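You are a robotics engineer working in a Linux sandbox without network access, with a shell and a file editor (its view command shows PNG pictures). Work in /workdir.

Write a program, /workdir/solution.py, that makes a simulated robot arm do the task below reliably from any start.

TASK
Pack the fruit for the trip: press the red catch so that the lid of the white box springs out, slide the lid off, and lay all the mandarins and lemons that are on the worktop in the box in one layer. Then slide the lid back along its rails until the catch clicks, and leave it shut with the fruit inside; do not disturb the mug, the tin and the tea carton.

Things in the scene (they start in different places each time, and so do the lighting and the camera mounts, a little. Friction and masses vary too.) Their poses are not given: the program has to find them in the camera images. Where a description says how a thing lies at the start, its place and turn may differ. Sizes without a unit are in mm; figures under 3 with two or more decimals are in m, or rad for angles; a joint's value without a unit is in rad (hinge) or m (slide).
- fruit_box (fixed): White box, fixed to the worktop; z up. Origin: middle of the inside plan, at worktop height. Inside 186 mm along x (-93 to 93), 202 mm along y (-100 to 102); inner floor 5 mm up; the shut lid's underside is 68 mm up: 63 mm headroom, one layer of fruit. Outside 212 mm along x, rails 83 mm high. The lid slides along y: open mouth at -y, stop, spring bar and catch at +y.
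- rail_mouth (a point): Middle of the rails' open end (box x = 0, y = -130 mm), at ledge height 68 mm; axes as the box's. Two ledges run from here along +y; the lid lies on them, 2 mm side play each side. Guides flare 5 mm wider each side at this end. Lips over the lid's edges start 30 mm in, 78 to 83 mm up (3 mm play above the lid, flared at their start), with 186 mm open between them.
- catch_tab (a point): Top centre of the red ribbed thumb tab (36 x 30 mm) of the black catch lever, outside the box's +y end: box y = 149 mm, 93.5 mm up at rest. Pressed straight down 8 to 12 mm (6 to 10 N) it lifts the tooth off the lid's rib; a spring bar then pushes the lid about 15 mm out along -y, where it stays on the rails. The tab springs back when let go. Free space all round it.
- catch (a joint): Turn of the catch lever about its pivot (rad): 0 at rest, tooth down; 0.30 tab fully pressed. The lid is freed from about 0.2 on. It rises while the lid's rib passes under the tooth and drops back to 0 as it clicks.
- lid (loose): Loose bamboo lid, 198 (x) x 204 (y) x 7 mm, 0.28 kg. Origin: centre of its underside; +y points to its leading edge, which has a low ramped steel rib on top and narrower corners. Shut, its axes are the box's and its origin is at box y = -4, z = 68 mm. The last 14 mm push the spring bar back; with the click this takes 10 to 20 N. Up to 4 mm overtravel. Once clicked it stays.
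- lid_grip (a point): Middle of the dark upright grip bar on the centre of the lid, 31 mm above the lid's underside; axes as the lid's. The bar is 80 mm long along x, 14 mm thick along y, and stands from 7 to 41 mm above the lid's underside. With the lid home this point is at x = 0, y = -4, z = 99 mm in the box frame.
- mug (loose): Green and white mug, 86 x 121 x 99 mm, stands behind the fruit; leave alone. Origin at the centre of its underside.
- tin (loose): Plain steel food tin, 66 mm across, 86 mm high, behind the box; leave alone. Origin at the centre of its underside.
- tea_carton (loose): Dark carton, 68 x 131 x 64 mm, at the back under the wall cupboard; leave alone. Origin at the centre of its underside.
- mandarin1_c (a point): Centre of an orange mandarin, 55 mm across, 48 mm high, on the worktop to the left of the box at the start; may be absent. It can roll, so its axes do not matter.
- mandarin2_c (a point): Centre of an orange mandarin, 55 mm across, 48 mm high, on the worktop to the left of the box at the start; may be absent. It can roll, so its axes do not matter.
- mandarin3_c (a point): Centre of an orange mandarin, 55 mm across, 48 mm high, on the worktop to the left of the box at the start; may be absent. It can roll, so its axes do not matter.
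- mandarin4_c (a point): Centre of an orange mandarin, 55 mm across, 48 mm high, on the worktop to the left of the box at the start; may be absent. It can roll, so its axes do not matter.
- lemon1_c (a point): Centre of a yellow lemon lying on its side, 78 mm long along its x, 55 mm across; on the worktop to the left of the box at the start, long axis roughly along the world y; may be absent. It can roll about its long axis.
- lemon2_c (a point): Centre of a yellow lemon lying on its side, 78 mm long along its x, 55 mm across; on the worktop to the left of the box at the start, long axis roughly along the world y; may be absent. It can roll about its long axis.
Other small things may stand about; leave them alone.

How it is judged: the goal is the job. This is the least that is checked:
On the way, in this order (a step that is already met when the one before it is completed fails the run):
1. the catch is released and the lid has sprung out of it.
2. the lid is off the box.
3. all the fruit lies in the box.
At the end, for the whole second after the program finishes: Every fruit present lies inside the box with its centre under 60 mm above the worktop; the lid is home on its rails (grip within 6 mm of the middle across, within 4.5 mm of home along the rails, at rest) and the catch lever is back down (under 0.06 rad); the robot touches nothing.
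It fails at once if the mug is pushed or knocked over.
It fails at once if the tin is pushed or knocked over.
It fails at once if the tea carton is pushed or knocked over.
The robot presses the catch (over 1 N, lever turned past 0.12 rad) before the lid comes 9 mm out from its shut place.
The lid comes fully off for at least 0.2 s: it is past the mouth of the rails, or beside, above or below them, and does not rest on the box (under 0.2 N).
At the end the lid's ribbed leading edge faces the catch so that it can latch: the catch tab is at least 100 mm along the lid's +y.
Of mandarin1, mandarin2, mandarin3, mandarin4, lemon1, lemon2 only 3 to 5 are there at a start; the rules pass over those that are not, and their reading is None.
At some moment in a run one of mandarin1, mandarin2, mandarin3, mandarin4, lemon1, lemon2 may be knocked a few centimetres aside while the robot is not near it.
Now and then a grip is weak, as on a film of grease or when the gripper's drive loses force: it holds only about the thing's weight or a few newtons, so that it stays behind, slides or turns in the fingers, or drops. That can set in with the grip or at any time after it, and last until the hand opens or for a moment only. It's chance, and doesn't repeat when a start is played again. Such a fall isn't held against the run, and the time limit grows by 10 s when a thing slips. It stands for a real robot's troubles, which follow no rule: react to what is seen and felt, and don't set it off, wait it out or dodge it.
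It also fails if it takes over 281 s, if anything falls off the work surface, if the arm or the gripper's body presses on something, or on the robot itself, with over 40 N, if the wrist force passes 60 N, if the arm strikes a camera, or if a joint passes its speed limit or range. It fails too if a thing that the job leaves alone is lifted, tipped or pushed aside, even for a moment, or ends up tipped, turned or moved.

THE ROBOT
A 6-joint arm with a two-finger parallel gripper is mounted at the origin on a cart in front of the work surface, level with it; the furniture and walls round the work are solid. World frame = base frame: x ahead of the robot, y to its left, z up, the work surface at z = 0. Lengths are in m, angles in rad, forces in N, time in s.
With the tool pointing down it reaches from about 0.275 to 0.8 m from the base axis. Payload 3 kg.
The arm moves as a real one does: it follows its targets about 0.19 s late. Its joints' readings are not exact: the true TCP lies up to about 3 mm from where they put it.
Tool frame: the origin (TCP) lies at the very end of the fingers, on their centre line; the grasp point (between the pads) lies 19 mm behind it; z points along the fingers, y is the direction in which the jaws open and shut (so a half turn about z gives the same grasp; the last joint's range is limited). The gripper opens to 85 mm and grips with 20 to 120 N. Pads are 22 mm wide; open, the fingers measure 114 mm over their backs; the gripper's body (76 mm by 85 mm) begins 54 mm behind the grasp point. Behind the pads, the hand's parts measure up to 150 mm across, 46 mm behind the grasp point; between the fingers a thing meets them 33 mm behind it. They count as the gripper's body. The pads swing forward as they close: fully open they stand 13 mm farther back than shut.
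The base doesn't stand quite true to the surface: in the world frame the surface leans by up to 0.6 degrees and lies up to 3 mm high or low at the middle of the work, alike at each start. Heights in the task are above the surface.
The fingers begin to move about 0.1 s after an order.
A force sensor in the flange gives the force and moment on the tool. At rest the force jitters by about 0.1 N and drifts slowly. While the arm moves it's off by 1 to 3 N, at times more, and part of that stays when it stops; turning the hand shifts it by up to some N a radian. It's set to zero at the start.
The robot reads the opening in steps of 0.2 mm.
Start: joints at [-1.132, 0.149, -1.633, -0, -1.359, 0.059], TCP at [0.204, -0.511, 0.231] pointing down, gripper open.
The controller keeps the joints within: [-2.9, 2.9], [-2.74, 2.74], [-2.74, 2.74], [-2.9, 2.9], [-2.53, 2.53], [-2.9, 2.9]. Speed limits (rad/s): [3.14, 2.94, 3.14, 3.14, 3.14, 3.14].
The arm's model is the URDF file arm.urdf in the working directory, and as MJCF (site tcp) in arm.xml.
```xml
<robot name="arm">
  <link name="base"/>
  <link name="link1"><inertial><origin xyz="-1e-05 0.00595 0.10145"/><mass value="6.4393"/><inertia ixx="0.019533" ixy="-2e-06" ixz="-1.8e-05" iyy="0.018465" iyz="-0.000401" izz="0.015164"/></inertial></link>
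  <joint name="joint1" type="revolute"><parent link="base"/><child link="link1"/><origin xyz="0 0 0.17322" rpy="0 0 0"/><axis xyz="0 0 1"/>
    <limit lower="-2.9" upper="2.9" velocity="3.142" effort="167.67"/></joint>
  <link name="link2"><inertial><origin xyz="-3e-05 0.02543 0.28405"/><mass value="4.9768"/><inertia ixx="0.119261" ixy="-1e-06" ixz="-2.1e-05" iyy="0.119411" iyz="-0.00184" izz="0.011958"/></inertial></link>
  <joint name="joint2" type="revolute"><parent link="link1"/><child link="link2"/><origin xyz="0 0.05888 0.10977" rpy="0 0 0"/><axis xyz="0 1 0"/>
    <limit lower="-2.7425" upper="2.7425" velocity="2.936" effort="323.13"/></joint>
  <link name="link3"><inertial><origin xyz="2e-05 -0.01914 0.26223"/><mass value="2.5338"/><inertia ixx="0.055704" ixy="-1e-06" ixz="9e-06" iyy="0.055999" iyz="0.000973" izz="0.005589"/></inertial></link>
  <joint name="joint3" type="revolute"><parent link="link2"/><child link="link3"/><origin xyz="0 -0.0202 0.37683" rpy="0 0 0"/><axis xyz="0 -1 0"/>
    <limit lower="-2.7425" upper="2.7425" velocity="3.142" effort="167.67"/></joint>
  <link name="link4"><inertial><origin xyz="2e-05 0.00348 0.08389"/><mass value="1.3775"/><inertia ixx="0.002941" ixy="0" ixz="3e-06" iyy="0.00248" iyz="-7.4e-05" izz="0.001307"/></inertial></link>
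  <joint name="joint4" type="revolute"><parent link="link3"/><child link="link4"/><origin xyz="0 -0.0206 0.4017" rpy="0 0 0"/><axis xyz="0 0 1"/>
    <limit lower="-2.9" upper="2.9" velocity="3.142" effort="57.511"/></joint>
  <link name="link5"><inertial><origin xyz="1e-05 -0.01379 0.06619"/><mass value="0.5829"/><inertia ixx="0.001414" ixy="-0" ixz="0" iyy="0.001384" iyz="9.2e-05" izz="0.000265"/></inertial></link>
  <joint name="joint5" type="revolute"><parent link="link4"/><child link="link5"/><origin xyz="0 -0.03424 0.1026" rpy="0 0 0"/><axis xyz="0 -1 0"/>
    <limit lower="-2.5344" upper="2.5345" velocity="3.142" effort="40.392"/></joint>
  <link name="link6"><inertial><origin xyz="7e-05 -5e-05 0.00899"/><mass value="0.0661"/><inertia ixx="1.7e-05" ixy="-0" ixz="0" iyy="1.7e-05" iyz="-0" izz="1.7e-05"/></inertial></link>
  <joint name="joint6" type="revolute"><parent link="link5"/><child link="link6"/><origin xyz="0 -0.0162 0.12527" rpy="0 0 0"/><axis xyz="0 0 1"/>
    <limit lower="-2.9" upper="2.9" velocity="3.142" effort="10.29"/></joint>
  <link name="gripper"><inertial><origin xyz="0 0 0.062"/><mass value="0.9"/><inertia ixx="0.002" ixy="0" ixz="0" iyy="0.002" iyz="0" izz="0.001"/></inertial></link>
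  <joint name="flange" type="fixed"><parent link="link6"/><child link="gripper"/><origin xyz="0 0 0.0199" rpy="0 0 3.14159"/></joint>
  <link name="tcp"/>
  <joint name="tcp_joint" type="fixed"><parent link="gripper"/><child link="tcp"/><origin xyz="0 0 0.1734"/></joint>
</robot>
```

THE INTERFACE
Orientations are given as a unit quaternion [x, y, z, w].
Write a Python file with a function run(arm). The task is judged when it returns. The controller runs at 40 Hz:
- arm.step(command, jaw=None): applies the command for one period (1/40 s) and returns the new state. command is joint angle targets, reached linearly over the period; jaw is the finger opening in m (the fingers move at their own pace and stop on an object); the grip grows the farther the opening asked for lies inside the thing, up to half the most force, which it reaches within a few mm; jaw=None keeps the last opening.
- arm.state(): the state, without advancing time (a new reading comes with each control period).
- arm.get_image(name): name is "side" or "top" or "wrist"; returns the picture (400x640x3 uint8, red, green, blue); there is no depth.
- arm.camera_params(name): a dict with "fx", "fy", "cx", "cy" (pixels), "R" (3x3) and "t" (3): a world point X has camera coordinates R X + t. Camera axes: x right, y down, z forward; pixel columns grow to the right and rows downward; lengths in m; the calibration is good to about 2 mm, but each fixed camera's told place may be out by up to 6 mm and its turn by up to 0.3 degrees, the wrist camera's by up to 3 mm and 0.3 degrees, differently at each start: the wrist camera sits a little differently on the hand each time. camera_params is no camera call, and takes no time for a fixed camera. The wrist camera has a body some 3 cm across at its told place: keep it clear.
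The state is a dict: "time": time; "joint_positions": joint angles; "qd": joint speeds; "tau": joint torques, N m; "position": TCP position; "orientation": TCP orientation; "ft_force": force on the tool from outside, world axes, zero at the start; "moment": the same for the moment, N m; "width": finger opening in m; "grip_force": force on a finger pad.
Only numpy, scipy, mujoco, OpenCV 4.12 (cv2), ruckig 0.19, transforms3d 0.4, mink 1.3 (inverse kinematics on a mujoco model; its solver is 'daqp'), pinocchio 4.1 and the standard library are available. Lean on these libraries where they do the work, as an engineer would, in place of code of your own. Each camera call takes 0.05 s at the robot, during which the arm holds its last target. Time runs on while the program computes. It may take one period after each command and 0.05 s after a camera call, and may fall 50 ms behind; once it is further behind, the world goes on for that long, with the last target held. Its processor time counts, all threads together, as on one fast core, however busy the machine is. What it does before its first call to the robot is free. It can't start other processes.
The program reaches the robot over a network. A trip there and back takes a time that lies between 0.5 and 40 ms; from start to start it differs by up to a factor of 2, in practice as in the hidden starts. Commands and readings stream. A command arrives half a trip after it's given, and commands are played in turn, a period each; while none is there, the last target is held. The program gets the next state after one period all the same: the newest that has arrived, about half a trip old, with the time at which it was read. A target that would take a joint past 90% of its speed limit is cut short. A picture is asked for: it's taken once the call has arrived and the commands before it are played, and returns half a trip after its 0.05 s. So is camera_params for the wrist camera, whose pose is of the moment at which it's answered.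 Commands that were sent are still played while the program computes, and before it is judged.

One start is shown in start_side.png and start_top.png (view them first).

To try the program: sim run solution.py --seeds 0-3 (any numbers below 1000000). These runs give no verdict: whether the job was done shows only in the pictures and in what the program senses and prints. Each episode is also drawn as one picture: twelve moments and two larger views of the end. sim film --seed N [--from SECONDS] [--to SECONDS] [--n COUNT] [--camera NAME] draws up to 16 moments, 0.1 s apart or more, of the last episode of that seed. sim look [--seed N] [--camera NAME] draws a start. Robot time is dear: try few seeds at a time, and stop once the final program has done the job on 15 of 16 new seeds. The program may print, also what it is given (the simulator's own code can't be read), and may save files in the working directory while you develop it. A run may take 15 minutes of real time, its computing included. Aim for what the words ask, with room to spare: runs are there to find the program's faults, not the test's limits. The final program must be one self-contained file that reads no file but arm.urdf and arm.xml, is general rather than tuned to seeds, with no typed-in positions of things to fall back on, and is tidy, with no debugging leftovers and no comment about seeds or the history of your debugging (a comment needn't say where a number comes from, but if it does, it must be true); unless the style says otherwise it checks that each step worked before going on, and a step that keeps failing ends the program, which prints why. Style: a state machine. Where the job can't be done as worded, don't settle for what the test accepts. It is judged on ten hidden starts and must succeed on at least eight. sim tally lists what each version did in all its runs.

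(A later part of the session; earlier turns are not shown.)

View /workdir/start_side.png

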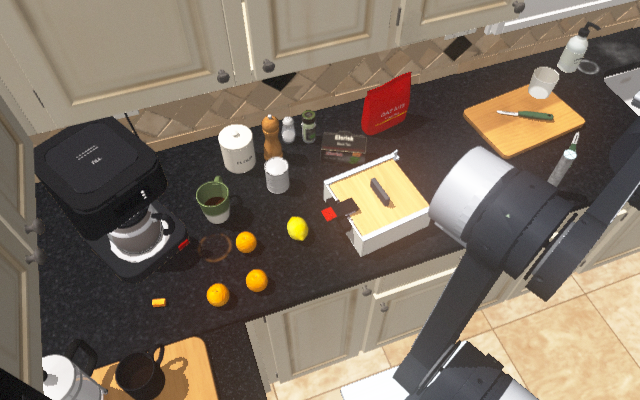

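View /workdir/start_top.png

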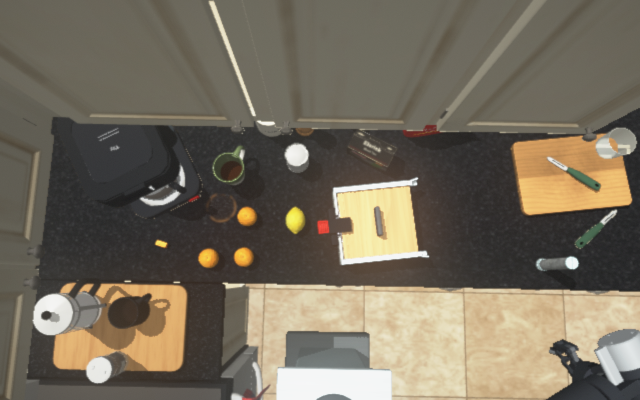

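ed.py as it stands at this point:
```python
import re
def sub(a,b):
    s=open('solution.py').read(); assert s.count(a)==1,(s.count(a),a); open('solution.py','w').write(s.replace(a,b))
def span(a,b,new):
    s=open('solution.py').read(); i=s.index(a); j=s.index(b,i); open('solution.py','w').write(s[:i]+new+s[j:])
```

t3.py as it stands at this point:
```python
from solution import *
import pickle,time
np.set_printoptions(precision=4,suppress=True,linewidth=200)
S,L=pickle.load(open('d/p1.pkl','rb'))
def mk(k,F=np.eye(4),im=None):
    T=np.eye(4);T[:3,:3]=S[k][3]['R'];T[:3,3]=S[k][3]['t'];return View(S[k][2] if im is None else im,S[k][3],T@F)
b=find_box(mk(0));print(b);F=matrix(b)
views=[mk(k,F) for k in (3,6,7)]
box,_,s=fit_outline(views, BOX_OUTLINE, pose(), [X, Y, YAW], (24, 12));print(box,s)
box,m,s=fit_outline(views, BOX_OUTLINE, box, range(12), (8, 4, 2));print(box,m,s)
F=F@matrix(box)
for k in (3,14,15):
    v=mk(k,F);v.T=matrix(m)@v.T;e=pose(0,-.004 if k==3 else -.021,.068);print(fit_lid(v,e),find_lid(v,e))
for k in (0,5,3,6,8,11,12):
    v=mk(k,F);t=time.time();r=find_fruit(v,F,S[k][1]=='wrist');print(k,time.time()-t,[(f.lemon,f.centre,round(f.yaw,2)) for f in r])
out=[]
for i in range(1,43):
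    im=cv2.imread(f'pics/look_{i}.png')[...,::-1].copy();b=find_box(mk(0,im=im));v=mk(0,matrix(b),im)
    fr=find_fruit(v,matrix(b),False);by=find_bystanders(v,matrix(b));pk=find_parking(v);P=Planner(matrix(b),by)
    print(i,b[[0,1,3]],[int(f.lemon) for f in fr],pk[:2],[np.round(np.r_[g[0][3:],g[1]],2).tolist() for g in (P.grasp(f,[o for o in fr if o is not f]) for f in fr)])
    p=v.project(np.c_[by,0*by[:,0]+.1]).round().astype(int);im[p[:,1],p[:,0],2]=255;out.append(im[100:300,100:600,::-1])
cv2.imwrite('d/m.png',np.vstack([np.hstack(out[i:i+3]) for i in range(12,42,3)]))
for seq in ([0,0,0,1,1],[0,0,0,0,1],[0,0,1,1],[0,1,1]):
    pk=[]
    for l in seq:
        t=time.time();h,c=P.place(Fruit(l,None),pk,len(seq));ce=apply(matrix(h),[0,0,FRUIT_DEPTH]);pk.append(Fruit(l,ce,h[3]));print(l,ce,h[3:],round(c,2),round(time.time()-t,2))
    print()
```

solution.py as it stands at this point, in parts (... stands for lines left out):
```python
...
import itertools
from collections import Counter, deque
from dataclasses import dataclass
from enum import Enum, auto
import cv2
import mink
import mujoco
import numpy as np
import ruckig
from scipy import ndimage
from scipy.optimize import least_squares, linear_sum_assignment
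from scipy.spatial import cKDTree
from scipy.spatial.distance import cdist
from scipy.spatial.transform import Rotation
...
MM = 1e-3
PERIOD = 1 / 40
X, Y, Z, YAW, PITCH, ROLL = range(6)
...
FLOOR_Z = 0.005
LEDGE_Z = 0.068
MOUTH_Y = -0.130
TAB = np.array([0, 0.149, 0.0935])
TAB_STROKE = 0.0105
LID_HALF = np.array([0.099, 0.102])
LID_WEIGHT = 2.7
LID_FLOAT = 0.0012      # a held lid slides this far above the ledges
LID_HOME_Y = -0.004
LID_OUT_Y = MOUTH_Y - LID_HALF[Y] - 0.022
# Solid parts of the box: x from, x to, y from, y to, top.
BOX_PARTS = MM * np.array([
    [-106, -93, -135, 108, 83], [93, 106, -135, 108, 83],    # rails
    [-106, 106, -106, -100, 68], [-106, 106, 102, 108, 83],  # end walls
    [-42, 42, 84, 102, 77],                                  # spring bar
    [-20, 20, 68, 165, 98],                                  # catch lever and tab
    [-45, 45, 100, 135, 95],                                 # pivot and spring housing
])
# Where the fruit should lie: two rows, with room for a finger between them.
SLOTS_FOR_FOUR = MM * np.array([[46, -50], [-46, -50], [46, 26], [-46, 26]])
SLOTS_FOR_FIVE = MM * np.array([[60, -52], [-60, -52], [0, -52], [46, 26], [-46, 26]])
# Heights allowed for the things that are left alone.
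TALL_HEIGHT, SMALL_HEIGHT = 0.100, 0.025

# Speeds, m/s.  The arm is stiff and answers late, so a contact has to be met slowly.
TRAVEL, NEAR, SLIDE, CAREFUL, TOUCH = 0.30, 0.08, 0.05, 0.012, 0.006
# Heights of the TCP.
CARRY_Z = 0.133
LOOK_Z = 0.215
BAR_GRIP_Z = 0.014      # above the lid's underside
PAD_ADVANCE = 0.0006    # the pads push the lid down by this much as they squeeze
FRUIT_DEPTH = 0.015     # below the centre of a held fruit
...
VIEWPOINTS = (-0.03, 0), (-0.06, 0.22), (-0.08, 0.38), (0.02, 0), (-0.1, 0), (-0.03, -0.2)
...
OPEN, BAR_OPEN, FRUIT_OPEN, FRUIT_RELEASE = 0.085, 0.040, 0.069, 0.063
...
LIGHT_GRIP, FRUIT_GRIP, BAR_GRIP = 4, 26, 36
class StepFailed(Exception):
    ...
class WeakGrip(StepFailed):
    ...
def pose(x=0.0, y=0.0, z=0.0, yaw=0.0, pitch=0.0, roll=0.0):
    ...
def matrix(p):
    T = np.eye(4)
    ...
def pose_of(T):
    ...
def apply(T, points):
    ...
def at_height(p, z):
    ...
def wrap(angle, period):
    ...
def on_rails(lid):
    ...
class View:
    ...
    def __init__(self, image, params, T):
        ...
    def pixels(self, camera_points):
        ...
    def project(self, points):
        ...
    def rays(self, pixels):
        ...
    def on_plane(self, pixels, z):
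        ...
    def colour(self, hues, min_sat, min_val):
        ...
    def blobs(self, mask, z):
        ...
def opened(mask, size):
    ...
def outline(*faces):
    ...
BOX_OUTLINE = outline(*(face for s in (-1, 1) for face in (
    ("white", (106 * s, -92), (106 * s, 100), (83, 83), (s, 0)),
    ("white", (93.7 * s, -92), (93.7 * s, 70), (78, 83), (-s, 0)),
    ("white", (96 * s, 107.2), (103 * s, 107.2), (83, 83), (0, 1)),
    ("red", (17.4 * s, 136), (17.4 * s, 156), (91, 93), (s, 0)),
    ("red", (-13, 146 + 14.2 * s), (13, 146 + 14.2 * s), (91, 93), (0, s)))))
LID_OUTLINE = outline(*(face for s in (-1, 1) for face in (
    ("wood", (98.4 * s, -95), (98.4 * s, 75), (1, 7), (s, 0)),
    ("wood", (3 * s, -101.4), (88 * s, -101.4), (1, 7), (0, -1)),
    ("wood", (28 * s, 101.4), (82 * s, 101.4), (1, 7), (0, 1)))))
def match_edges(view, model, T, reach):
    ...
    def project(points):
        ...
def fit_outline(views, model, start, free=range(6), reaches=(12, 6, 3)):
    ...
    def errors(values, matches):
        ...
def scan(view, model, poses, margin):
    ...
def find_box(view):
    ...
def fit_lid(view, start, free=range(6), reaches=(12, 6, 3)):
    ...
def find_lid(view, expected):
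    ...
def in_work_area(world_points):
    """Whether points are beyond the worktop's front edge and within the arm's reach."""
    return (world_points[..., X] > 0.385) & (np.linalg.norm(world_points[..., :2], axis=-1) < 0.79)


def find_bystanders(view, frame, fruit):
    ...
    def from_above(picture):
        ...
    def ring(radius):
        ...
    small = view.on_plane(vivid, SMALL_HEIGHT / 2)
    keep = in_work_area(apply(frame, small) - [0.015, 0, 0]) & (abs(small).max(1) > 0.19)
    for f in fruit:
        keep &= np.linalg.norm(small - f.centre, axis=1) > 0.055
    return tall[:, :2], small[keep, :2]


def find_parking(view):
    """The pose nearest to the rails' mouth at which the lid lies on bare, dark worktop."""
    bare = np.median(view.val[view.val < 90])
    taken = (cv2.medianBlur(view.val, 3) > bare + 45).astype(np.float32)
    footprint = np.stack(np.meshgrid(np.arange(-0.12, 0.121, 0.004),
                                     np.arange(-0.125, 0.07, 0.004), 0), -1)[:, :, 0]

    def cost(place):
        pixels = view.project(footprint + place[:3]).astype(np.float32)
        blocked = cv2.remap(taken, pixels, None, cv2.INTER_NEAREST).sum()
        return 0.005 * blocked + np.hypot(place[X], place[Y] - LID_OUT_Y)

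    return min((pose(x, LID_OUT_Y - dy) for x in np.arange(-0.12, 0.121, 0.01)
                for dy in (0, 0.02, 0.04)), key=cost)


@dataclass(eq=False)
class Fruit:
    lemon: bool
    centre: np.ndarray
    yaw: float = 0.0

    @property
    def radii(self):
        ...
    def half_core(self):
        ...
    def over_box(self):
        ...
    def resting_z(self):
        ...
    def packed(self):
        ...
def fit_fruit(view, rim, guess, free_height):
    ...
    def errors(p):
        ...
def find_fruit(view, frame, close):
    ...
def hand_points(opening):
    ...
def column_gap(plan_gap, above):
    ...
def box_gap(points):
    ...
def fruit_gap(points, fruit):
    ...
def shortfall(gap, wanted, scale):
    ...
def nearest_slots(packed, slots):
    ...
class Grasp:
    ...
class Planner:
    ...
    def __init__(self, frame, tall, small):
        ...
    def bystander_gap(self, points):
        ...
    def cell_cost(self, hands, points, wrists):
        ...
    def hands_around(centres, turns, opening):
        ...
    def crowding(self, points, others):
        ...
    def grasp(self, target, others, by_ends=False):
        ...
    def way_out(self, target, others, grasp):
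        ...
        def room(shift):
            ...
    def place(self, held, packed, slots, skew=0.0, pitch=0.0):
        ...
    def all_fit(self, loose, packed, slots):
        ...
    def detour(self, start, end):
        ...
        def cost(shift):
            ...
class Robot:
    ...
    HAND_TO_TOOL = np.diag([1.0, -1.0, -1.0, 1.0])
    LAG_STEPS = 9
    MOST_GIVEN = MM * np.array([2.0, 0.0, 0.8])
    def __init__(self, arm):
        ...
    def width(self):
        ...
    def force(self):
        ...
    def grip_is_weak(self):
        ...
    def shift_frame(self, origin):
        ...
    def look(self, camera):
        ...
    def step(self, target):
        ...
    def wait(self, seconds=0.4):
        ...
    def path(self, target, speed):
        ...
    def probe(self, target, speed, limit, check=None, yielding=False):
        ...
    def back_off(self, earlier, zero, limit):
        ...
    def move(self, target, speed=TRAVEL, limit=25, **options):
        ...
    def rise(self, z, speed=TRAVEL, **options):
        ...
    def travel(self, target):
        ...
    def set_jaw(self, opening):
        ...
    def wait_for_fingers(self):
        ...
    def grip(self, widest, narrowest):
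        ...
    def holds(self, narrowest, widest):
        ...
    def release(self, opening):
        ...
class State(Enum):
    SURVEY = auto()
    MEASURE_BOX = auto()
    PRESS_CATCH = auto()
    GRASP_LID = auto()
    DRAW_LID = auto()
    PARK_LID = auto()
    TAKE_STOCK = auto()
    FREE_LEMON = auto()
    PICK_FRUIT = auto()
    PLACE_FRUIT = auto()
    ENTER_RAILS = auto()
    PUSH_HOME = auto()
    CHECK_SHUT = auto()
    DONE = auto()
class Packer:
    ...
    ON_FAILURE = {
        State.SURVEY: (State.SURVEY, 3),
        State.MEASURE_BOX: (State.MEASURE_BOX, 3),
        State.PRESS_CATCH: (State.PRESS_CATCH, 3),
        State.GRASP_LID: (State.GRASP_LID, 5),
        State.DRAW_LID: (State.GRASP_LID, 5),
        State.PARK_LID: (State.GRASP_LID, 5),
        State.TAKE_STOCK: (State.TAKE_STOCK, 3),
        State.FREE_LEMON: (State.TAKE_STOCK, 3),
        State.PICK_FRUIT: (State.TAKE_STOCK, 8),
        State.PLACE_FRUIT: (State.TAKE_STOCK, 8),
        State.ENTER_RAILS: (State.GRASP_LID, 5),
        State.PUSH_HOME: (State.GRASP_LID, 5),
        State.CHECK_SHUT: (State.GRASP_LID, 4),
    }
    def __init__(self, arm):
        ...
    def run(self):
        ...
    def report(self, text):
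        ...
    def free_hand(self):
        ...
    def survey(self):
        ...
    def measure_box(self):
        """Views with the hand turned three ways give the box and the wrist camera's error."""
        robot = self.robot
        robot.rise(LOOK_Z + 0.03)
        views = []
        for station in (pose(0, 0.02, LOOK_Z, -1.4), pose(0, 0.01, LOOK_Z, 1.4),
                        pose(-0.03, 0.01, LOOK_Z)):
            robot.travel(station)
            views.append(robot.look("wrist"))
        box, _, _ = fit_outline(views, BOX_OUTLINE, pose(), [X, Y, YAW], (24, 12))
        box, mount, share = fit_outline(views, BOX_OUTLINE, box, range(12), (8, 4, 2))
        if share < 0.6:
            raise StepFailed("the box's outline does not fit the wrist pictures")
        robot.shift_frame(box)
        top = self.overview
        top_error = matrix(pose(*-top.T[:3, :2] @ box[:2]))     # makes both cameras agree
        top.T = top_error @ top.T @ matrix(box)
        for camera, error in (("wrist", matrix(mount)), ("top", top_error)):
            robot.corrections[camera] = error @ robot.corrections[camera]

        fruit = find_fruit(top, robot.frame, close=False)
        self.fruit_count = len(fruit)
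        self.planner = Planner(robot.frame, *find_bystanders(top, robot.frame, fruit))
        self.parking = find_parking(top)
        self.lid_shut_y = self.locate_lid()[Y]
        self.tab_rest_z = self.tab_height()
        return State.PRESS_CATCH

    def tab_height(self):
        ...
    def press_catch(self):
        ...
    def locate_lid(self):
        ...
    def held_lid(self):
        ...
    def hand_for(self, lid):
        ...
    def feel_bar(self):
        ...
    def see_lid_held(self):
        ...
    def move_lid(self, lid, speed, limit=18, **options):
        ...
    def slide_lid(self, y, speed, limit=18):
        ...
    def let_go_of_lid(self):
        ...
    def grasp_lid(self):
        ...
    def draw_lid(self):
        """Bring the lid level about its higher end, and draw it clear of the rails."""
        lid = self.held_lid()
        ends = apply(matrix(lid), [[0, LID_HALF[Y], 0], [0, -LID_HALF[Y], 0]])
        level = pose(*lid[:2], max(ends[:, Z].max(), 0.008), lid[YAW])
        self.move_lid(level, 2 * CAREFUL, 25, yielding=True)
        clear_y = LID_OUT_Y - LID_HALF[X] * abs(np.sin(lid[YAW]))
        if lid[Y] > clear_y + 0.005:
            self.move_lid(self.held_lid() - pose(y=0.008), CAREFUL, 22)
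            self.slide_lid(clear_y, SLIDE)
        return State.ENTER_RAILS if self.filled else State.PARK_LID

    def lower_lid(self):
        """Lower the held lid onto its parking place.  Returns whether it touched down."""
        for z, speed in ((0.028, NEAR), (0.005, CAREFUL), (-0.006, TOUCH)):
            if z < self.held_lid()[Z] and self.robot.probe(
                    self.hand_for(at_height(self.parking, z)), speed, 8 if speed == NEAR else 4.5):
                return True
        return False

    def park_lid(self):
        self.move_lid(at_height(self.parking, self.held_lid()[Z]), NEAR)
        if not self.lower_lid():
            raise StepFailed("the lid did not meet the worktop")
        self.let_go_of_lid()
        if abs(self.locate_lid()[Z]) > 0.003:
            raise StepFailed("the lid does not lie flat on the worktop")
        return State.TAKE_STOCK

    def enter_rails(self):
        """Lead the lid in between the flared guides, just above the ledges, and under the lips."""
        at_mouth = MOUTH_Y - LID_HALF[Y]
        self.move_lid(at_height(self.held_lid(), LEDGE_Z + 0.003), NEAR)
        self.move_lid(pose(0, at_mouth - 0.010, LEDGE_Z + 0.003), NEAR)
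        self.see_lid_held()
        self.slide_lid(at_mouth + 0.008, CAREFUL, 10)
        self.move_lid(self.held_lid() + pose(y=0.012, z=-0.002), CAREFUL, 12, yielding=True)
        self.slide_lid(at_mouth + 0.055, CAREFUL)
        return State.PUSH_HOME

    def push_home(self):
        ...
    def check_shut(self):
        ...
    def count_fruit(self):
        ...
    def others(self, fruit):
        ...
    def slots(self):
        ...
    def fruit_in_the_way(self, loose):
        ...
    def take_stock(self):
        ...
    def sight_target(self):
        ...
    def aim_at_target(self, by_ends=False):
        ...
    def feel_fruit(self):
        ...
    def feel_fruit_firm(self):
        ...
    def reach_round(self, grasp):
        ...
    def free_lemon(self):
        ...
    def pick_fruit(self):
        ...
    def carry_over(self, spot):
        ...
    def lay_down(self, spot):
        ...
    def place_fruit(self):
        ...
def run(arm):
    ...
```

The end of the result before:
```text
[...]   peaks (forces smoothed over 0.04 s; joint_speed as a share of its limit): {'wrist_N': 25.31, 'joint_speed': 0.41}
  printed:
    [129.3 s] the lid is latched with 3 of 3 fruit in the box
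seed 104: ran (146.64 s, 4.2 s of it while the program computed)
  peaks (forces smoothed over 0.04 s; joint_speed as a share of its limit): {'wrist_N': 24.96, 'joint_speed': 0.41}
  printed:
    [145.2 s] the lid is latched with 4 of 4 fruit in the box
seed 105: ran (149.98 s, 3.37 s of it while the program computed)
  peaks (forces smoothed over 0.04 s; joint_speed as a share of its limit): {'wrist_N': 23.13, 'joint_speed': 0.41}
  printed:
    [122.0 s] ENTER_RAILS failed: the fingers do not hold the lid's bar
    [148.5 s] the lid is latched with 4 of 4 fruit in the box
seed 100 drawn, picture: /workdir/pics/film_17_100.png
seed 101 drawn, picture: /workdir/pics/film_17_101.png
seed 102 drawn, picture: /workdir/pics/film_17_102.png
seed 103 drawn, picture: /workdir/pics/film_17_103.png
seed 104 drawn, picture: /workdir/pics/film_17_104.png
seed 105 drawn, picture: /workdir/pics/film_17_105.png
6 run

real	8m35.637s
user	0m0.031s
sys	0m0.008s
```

```bash
cd /workdir; cat > ends.py <<'E'
import sys,glob,os,cv2,numpy as np
R=[]
for s in range(int(sys.argv[1]),int(sys.argv[2])+1):
    f=cv2.imread(max(glob.glob(f'pics/film_*_{s}.png'),key=os.path.getmtime))
    cell=lambda k:cv2.resize(f[225*(k//4):225*(k//4)+225,300*(k%4):300*(k%4)+300][60:190,50:250],(400,260),interpolation=cv2.INTER_CUBIC)
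    a,b=cell(0),cell(11)
    r=np.hstack([a,b,cv2.convertScaleAbs(cv2.absdiff(a,b),alpha=4),cv2.resize(f[675:,:600],(347,260))])
    cv2.putText(r,str(s),(5,25),0,.8,(0,255,0),2);R.append(r)
cv2.imwrite('d/ends.png',np.vstack(R))
E
python3 ends.py 100 105; a=$(sim film --seed 101 --from 27 --to 38 --n 12 --camera wrist | awk '{print $NF}'); b=$(sim film --seed 105 --from 118 --to 126 --n 9 --camera wrist | awk '{print $NF}'); cp $a d/a.png; cp $b d/b.png; md5sum solution.py
```

View /workdir/d/ends.png

View /workdir/d/a.png

View /workdir/d/b.png

```text
be5df317da605b1ddb5b25c3e2d04309  solution.py
```

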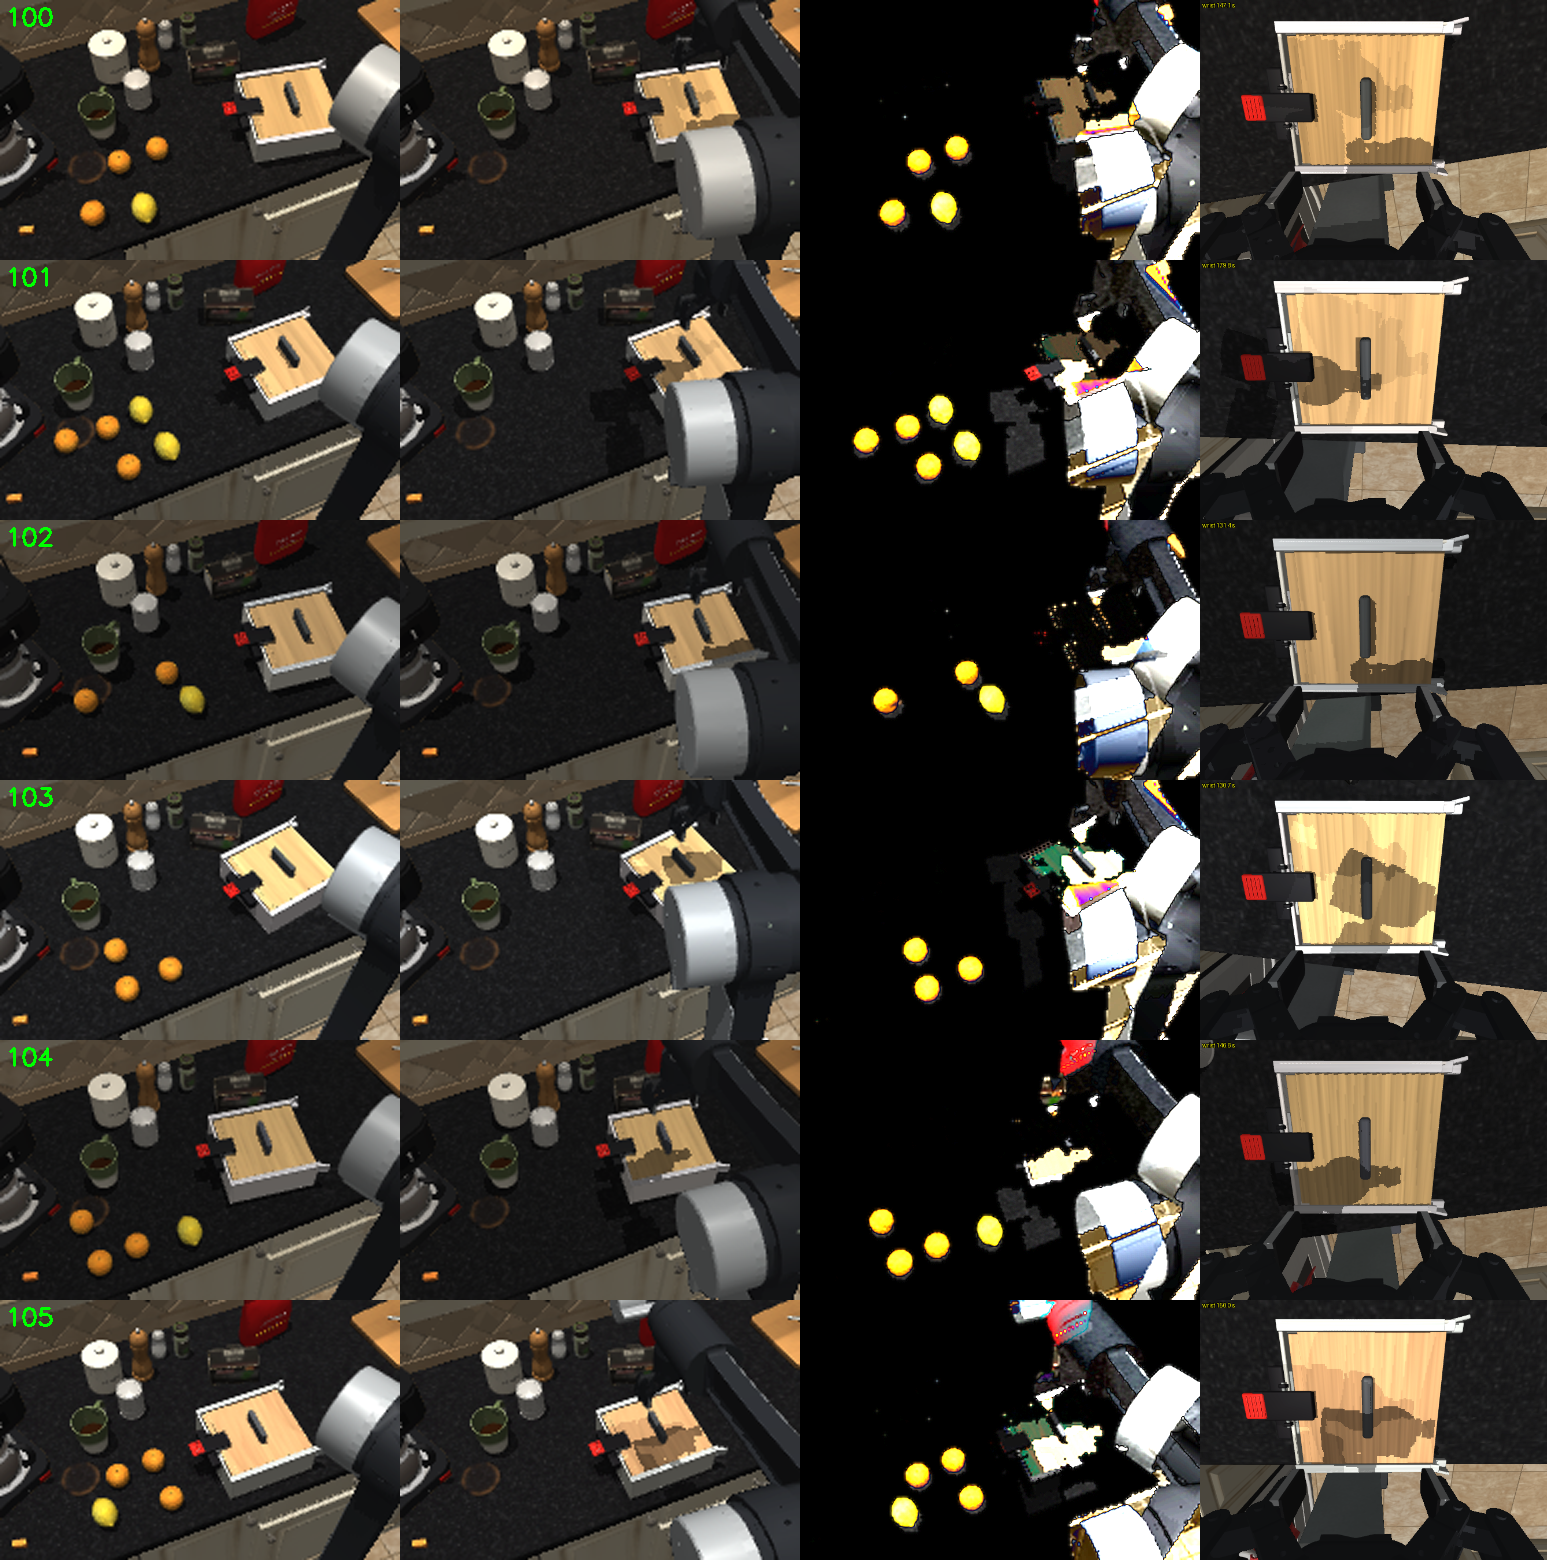

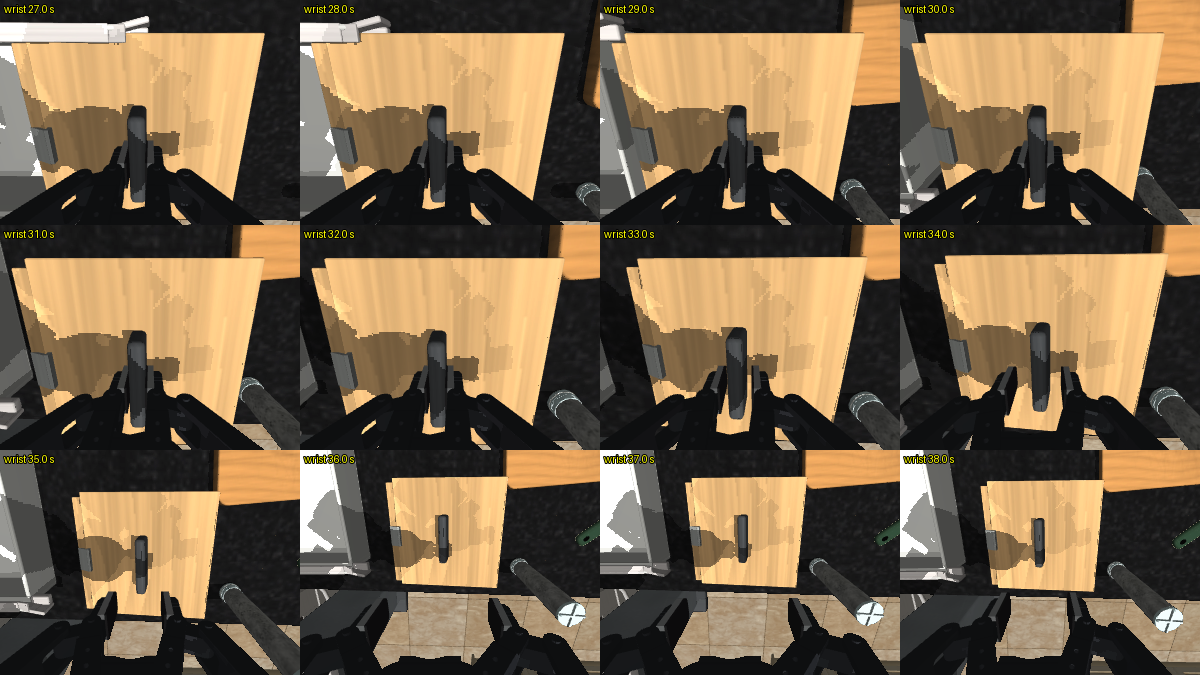

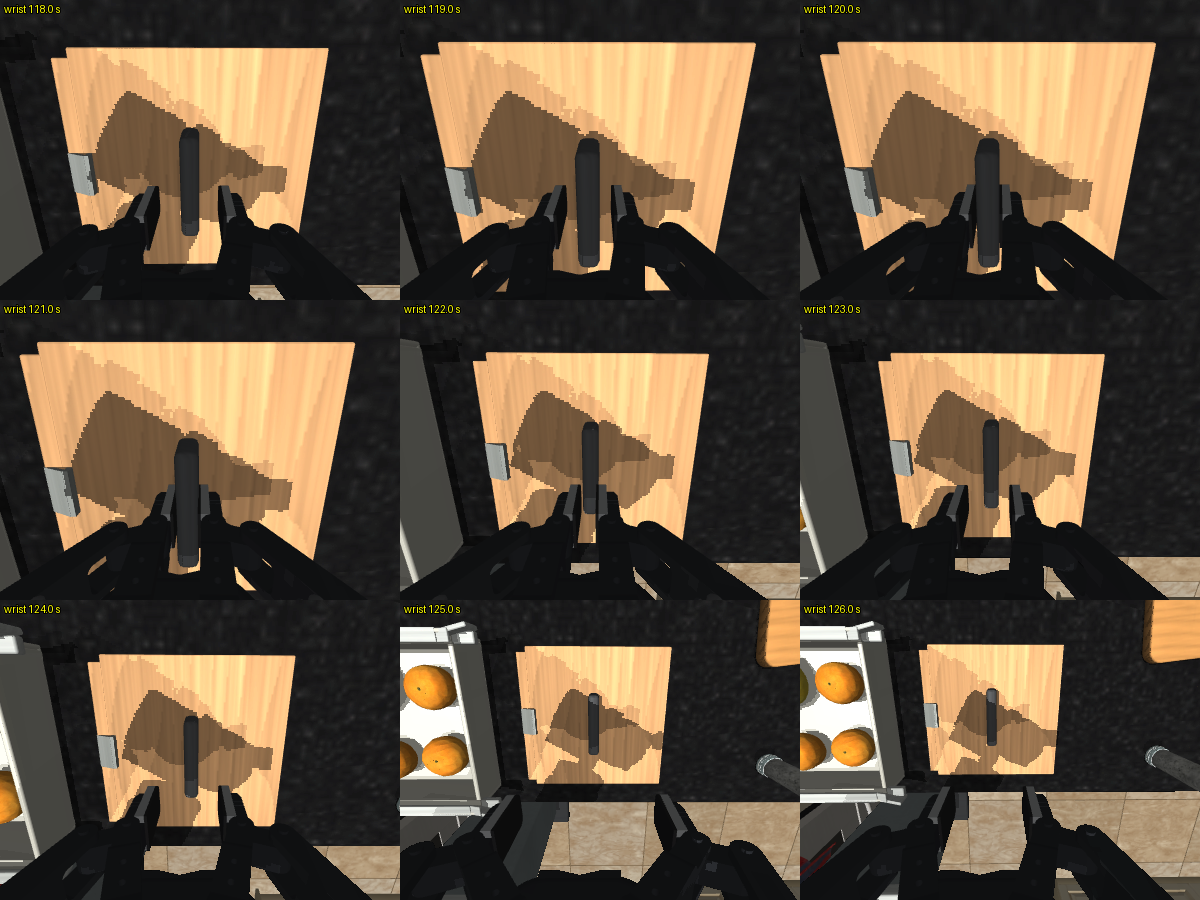

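```bash
cd /workdir; md5sum solution.py; python3 - <<'E'
from ed import *
sub('LID_OUT_Y = MOUTH_Y - LID_HALF[Y] - 0.022','LID_OUT_Y = MOUTH_Y - LID_HALF[Y] - 0.010')
sub('self.move_lid(pose(0, at_mouth - 0.010, LEDGE_Z + 0.003), NEAR)','self.move_lid(pose(0, LID_OUT_Y, LEDGE_Z + 0.003), NEAR)')
sub('if lid[Y] > clear_y + 0.005:','if lid[Y] > clear_y + 0.003:')
sub('''    def park_lid(self):
''','''    def park_lid(self):
        self.robot.wait()
''')
span('def find_parking','@dataclass(eq=False)','''def find_parking(view, frame):
    """A pose for the lid near the rails' mouth, on bare worktop.

    Where room is short the lid may jut over the front edge, with its centre well inside.
    """
    outlines = cv2.morphologyEx(cv2.medianBlur(view.val, 3), cv2.MORPH_GRADIENT, np.ones((3, 3)))
    things = view.on_plane(np.argwhere(outlines > 35)[:, ::-1], 0.01)
    things = things[(things[:, Y] < MOUTH_Y - 0.05) & (apply(frame, things)[:, X] > EDGE_X + 0.025)]

    def cost(place):
        gaps = np.max(abs(things[:, :2] - place[:2]) - LID_HALF, 1)
        inside = apply(frame, place[:3])[X] - EDGE_X
        return (0.002 * shortfall(np.maximum(gaps, -0.01), 0.025, 0.025).sum()
                + max(0.11 - inside, 0) * 1.5 + 100 * max(0.055 - inside, 0) + abs(place[X]))

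    return min((pose(x, LID_OUT_Y) for x in np.arange(-0.16, 0.121, 0.005)), key=cost)


''')
sub('find_parking(top)','find_parking(top, robot.frame)')
sub('''    return (world_points[..., X] > 0.385) & (np.linalg.norm(world_points[..., :2], axis=-1) < 0.79)''','''    reach = np.linalg.norm(world_points[..., :2], axis=-1)
    return (world_points[..., X] > EDGE_X + 0.005) & (reach < 0.79)''')
sub('# Heights allowed for the things','EDGE_X = 0.38           # the worktop\'s front edge, in the world frame\n# Heights allowed for the things')
E
for s in $(seq 43 90) 101; do sim look --seed $s --camera top >/dev/null; done
cat > t9.py <<'E'
exec(open('t3.py').read().split('b=find_box')[0])
R=[]
for i in [*range(1,91),101]:
    im=cv2.imread(f'pics/look_{i}.png')[...,::-1].copy();b=find_box(mk(0,im=im));F=matrix(b);v=mk(0,F,im)
    # these pictures come without their own calibration: shift the frame so the worktop's edge is where it belongs
    xs=np.arange(.47,.28,-.002);w=mk(0,im=im);col=cv2.remap(w.val,w.project(np.c_[xs,0*xs-.48,0*xs]).astype('f4')[None],None,1)[0];F[0,3]+=.378-xs[(col>130).argmax()]
    fr=find_fruit(v,F,False);pk=find_parking(v,F)
    m=(v.val>170)&(v.sat<45);m[:225]=0;m[270:]=0;m[:,:545]=0;m[:,595:]=0;lab,n=ndimage.label(m);k=np.bincount(lab.ravel())[1:].argmax()+1
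    f=v.on_plane(np.argwhere(lab==k).mean(0)[::-1],.174)
    gap=min(np.linalg.norm(np.maximum(abs(f[:2]-[x,LID_OUT_Y])-LID_HALF,0)) for x in (0,pk[0]))-.018
    cv2.polylines(im,[v.project(pk[:3]+np.c_[LID_HALF*[[1,1],[1,-1],[-1,-1],[-1,1]],[0]*4]).round().astype('i4')],1,(0,255,255))
    for q in fr: cv2.putText(im,'L' if q.lemon else 'M',tuple((v.project(q.centre)+[-5,5]).astype(int).tolist()),0,.4,(0,0,255))
    cv2.putText(im,'%d gap %.0f'%(i,gap*1000),(145,120),0,.5,(0,255,0));R.append((gap,i,len(fr),sum(q.lemon for q in fr),im[100:300,140:640,::-1]))
R.sort(key=lambda r:r[0]);print([(r[1],round(r[0]*1000)) for r in R[:15]],Counter((r[2],r[3]) for r in R))
cv2.imwrite('d/m.png',np.vstack([np.hstack([r[-1] for r in R[i:i+3]]) for i in range(0,15,3)]))
E
python3 t9.py
```

View /workdir/d/m.png

```text
be5df317da605b1ddb5b25c3e2d04309  solution.py
[ WARN:0@11.430] global loadsave.cpp:275 findDecoder imread_('pics/look_101.png'): can't open/read file: check file path/integrity
Traceback (most recent call last):
  File "/workdir/t9.py", line 4, in <module>
    im=cv2.imread(f'pics/look_{i}.png')[...,::-1].copy();b=find_box(mk(0,im=im));F=matrix(b);v=mk(0,F,im)
       ~~~~~~~~~~~~~~~~~~~~~~~~~~~~~~~~^^^^^^^^^^
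TypeError: 'NoneType' object is not subscriptable
```

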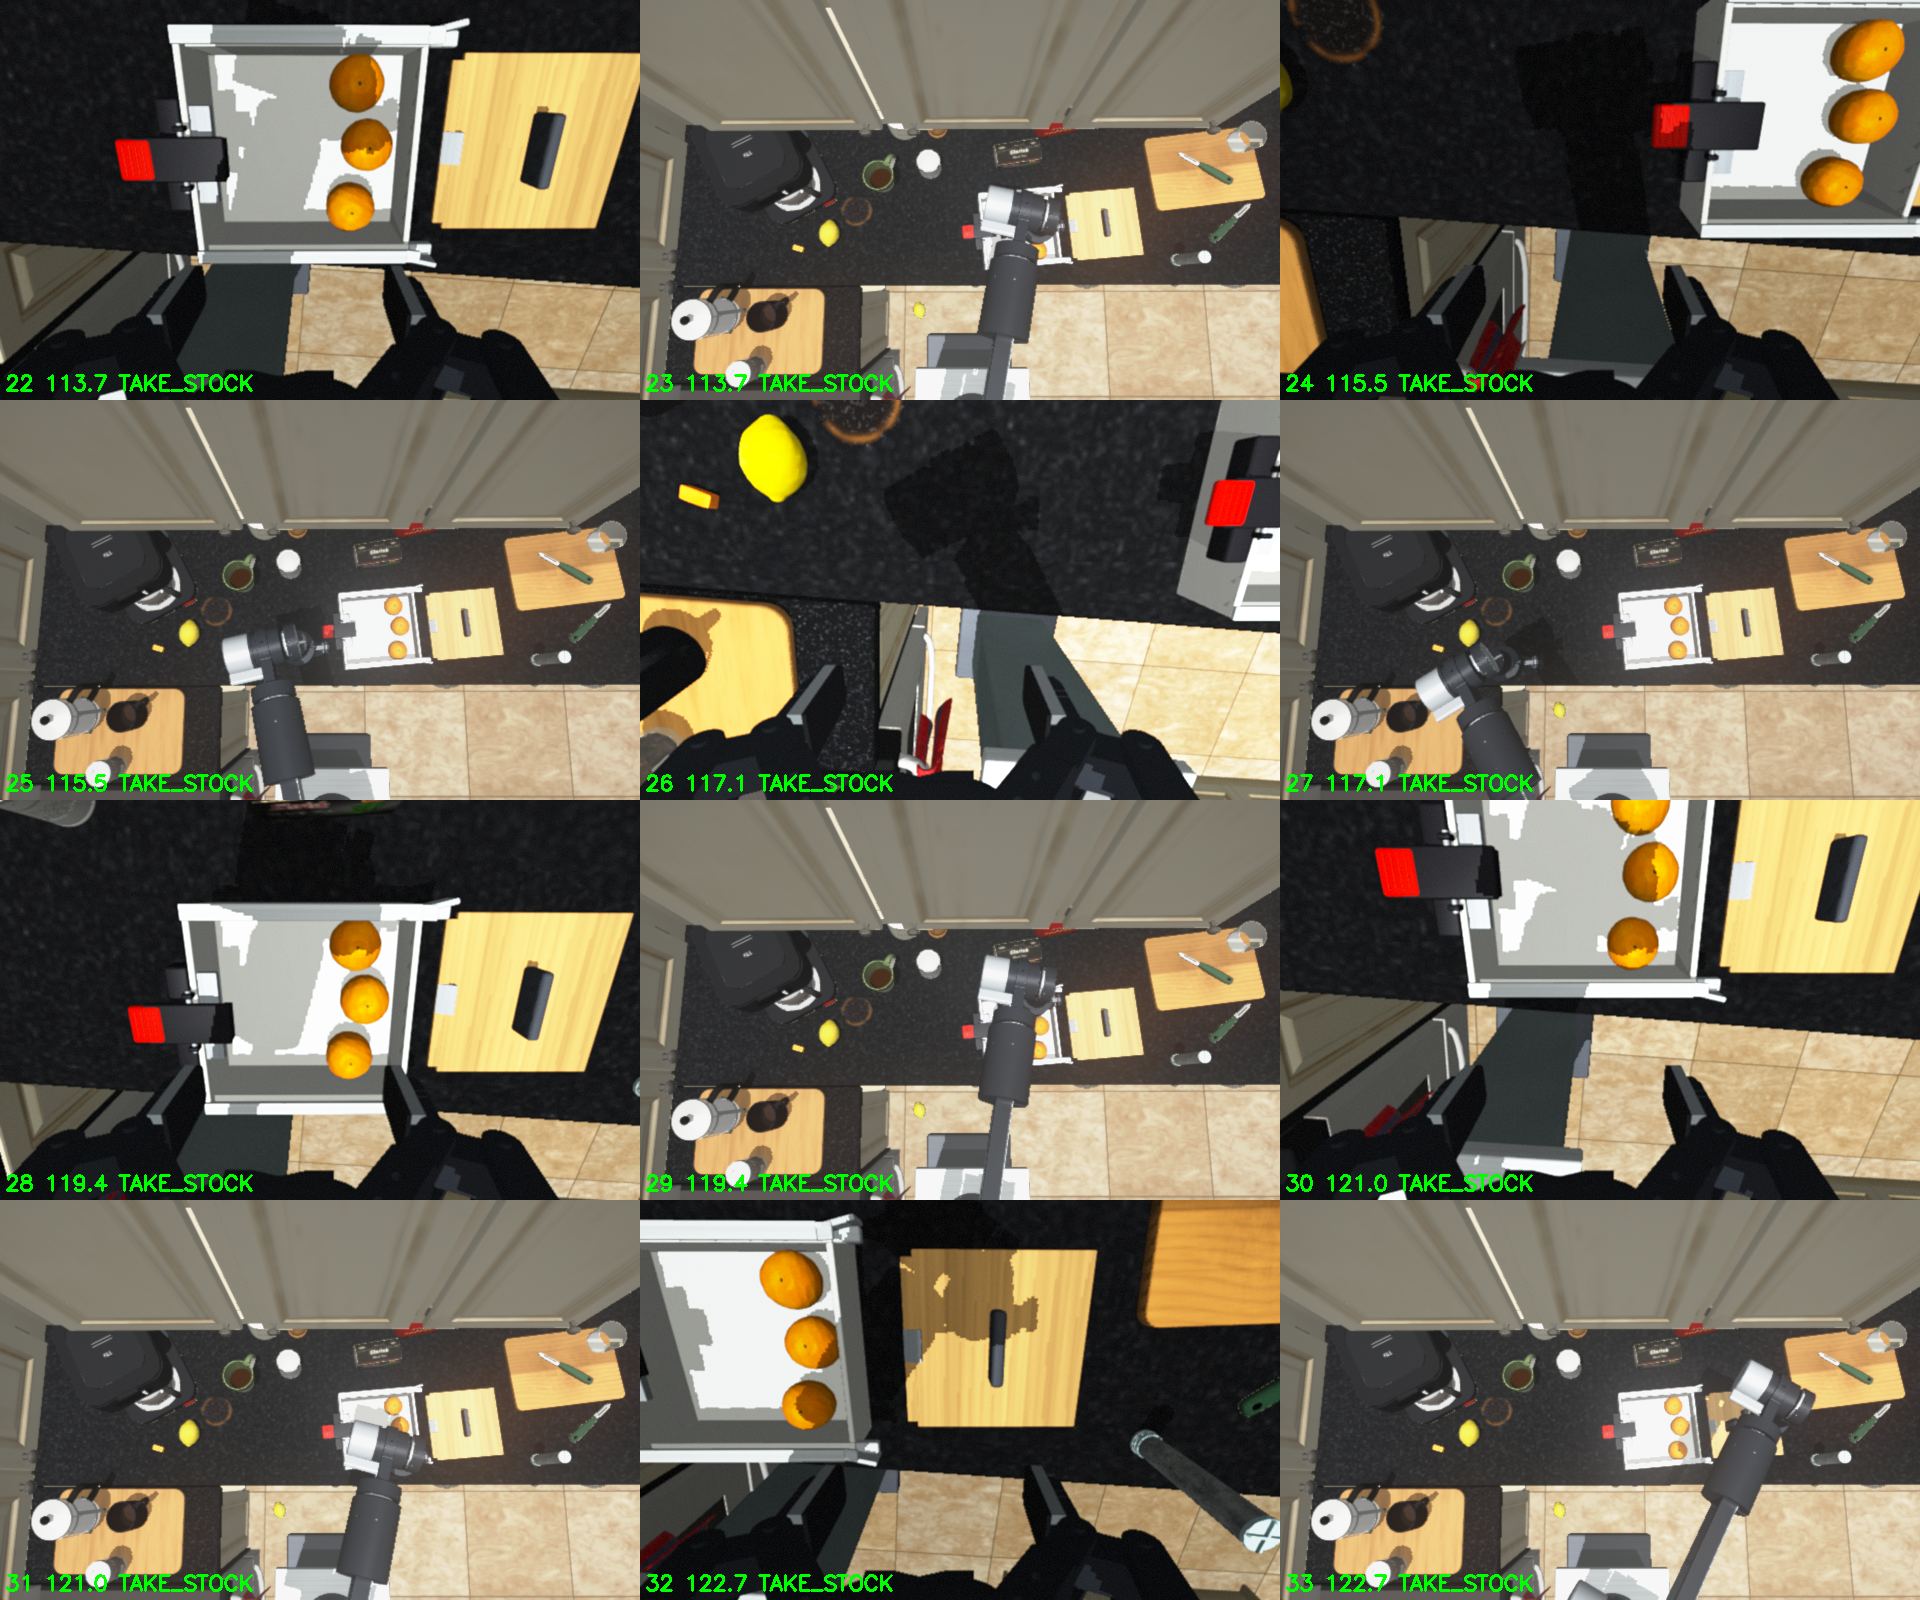

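```bash
cd /workdir; ls -t pics | head -2; sed -i 's/\[\*range(1,91),101\]/range(1,92)/' t9.py; python3 t9.py
```

View /workdir/d/m.png

```text
look_91.png
look_90.png
[(91, 19), (48, 30), (25, 31), (79, 34), (17, 36), (30, 42), (6, 44), (45, 49), (49, 56), (3, 57), (82, 57), (77, 58), (81, 59), (34, 60), (31, 61)] Counter({(4, 1): 20, (3, 1): 17, (5, 2): 16, (5, 1): 10, (4, 2): 10, (3, 0): 7, (6, 2): 4, (3, 2): 4, (4, 0): 2, (6, 1): 1})
```

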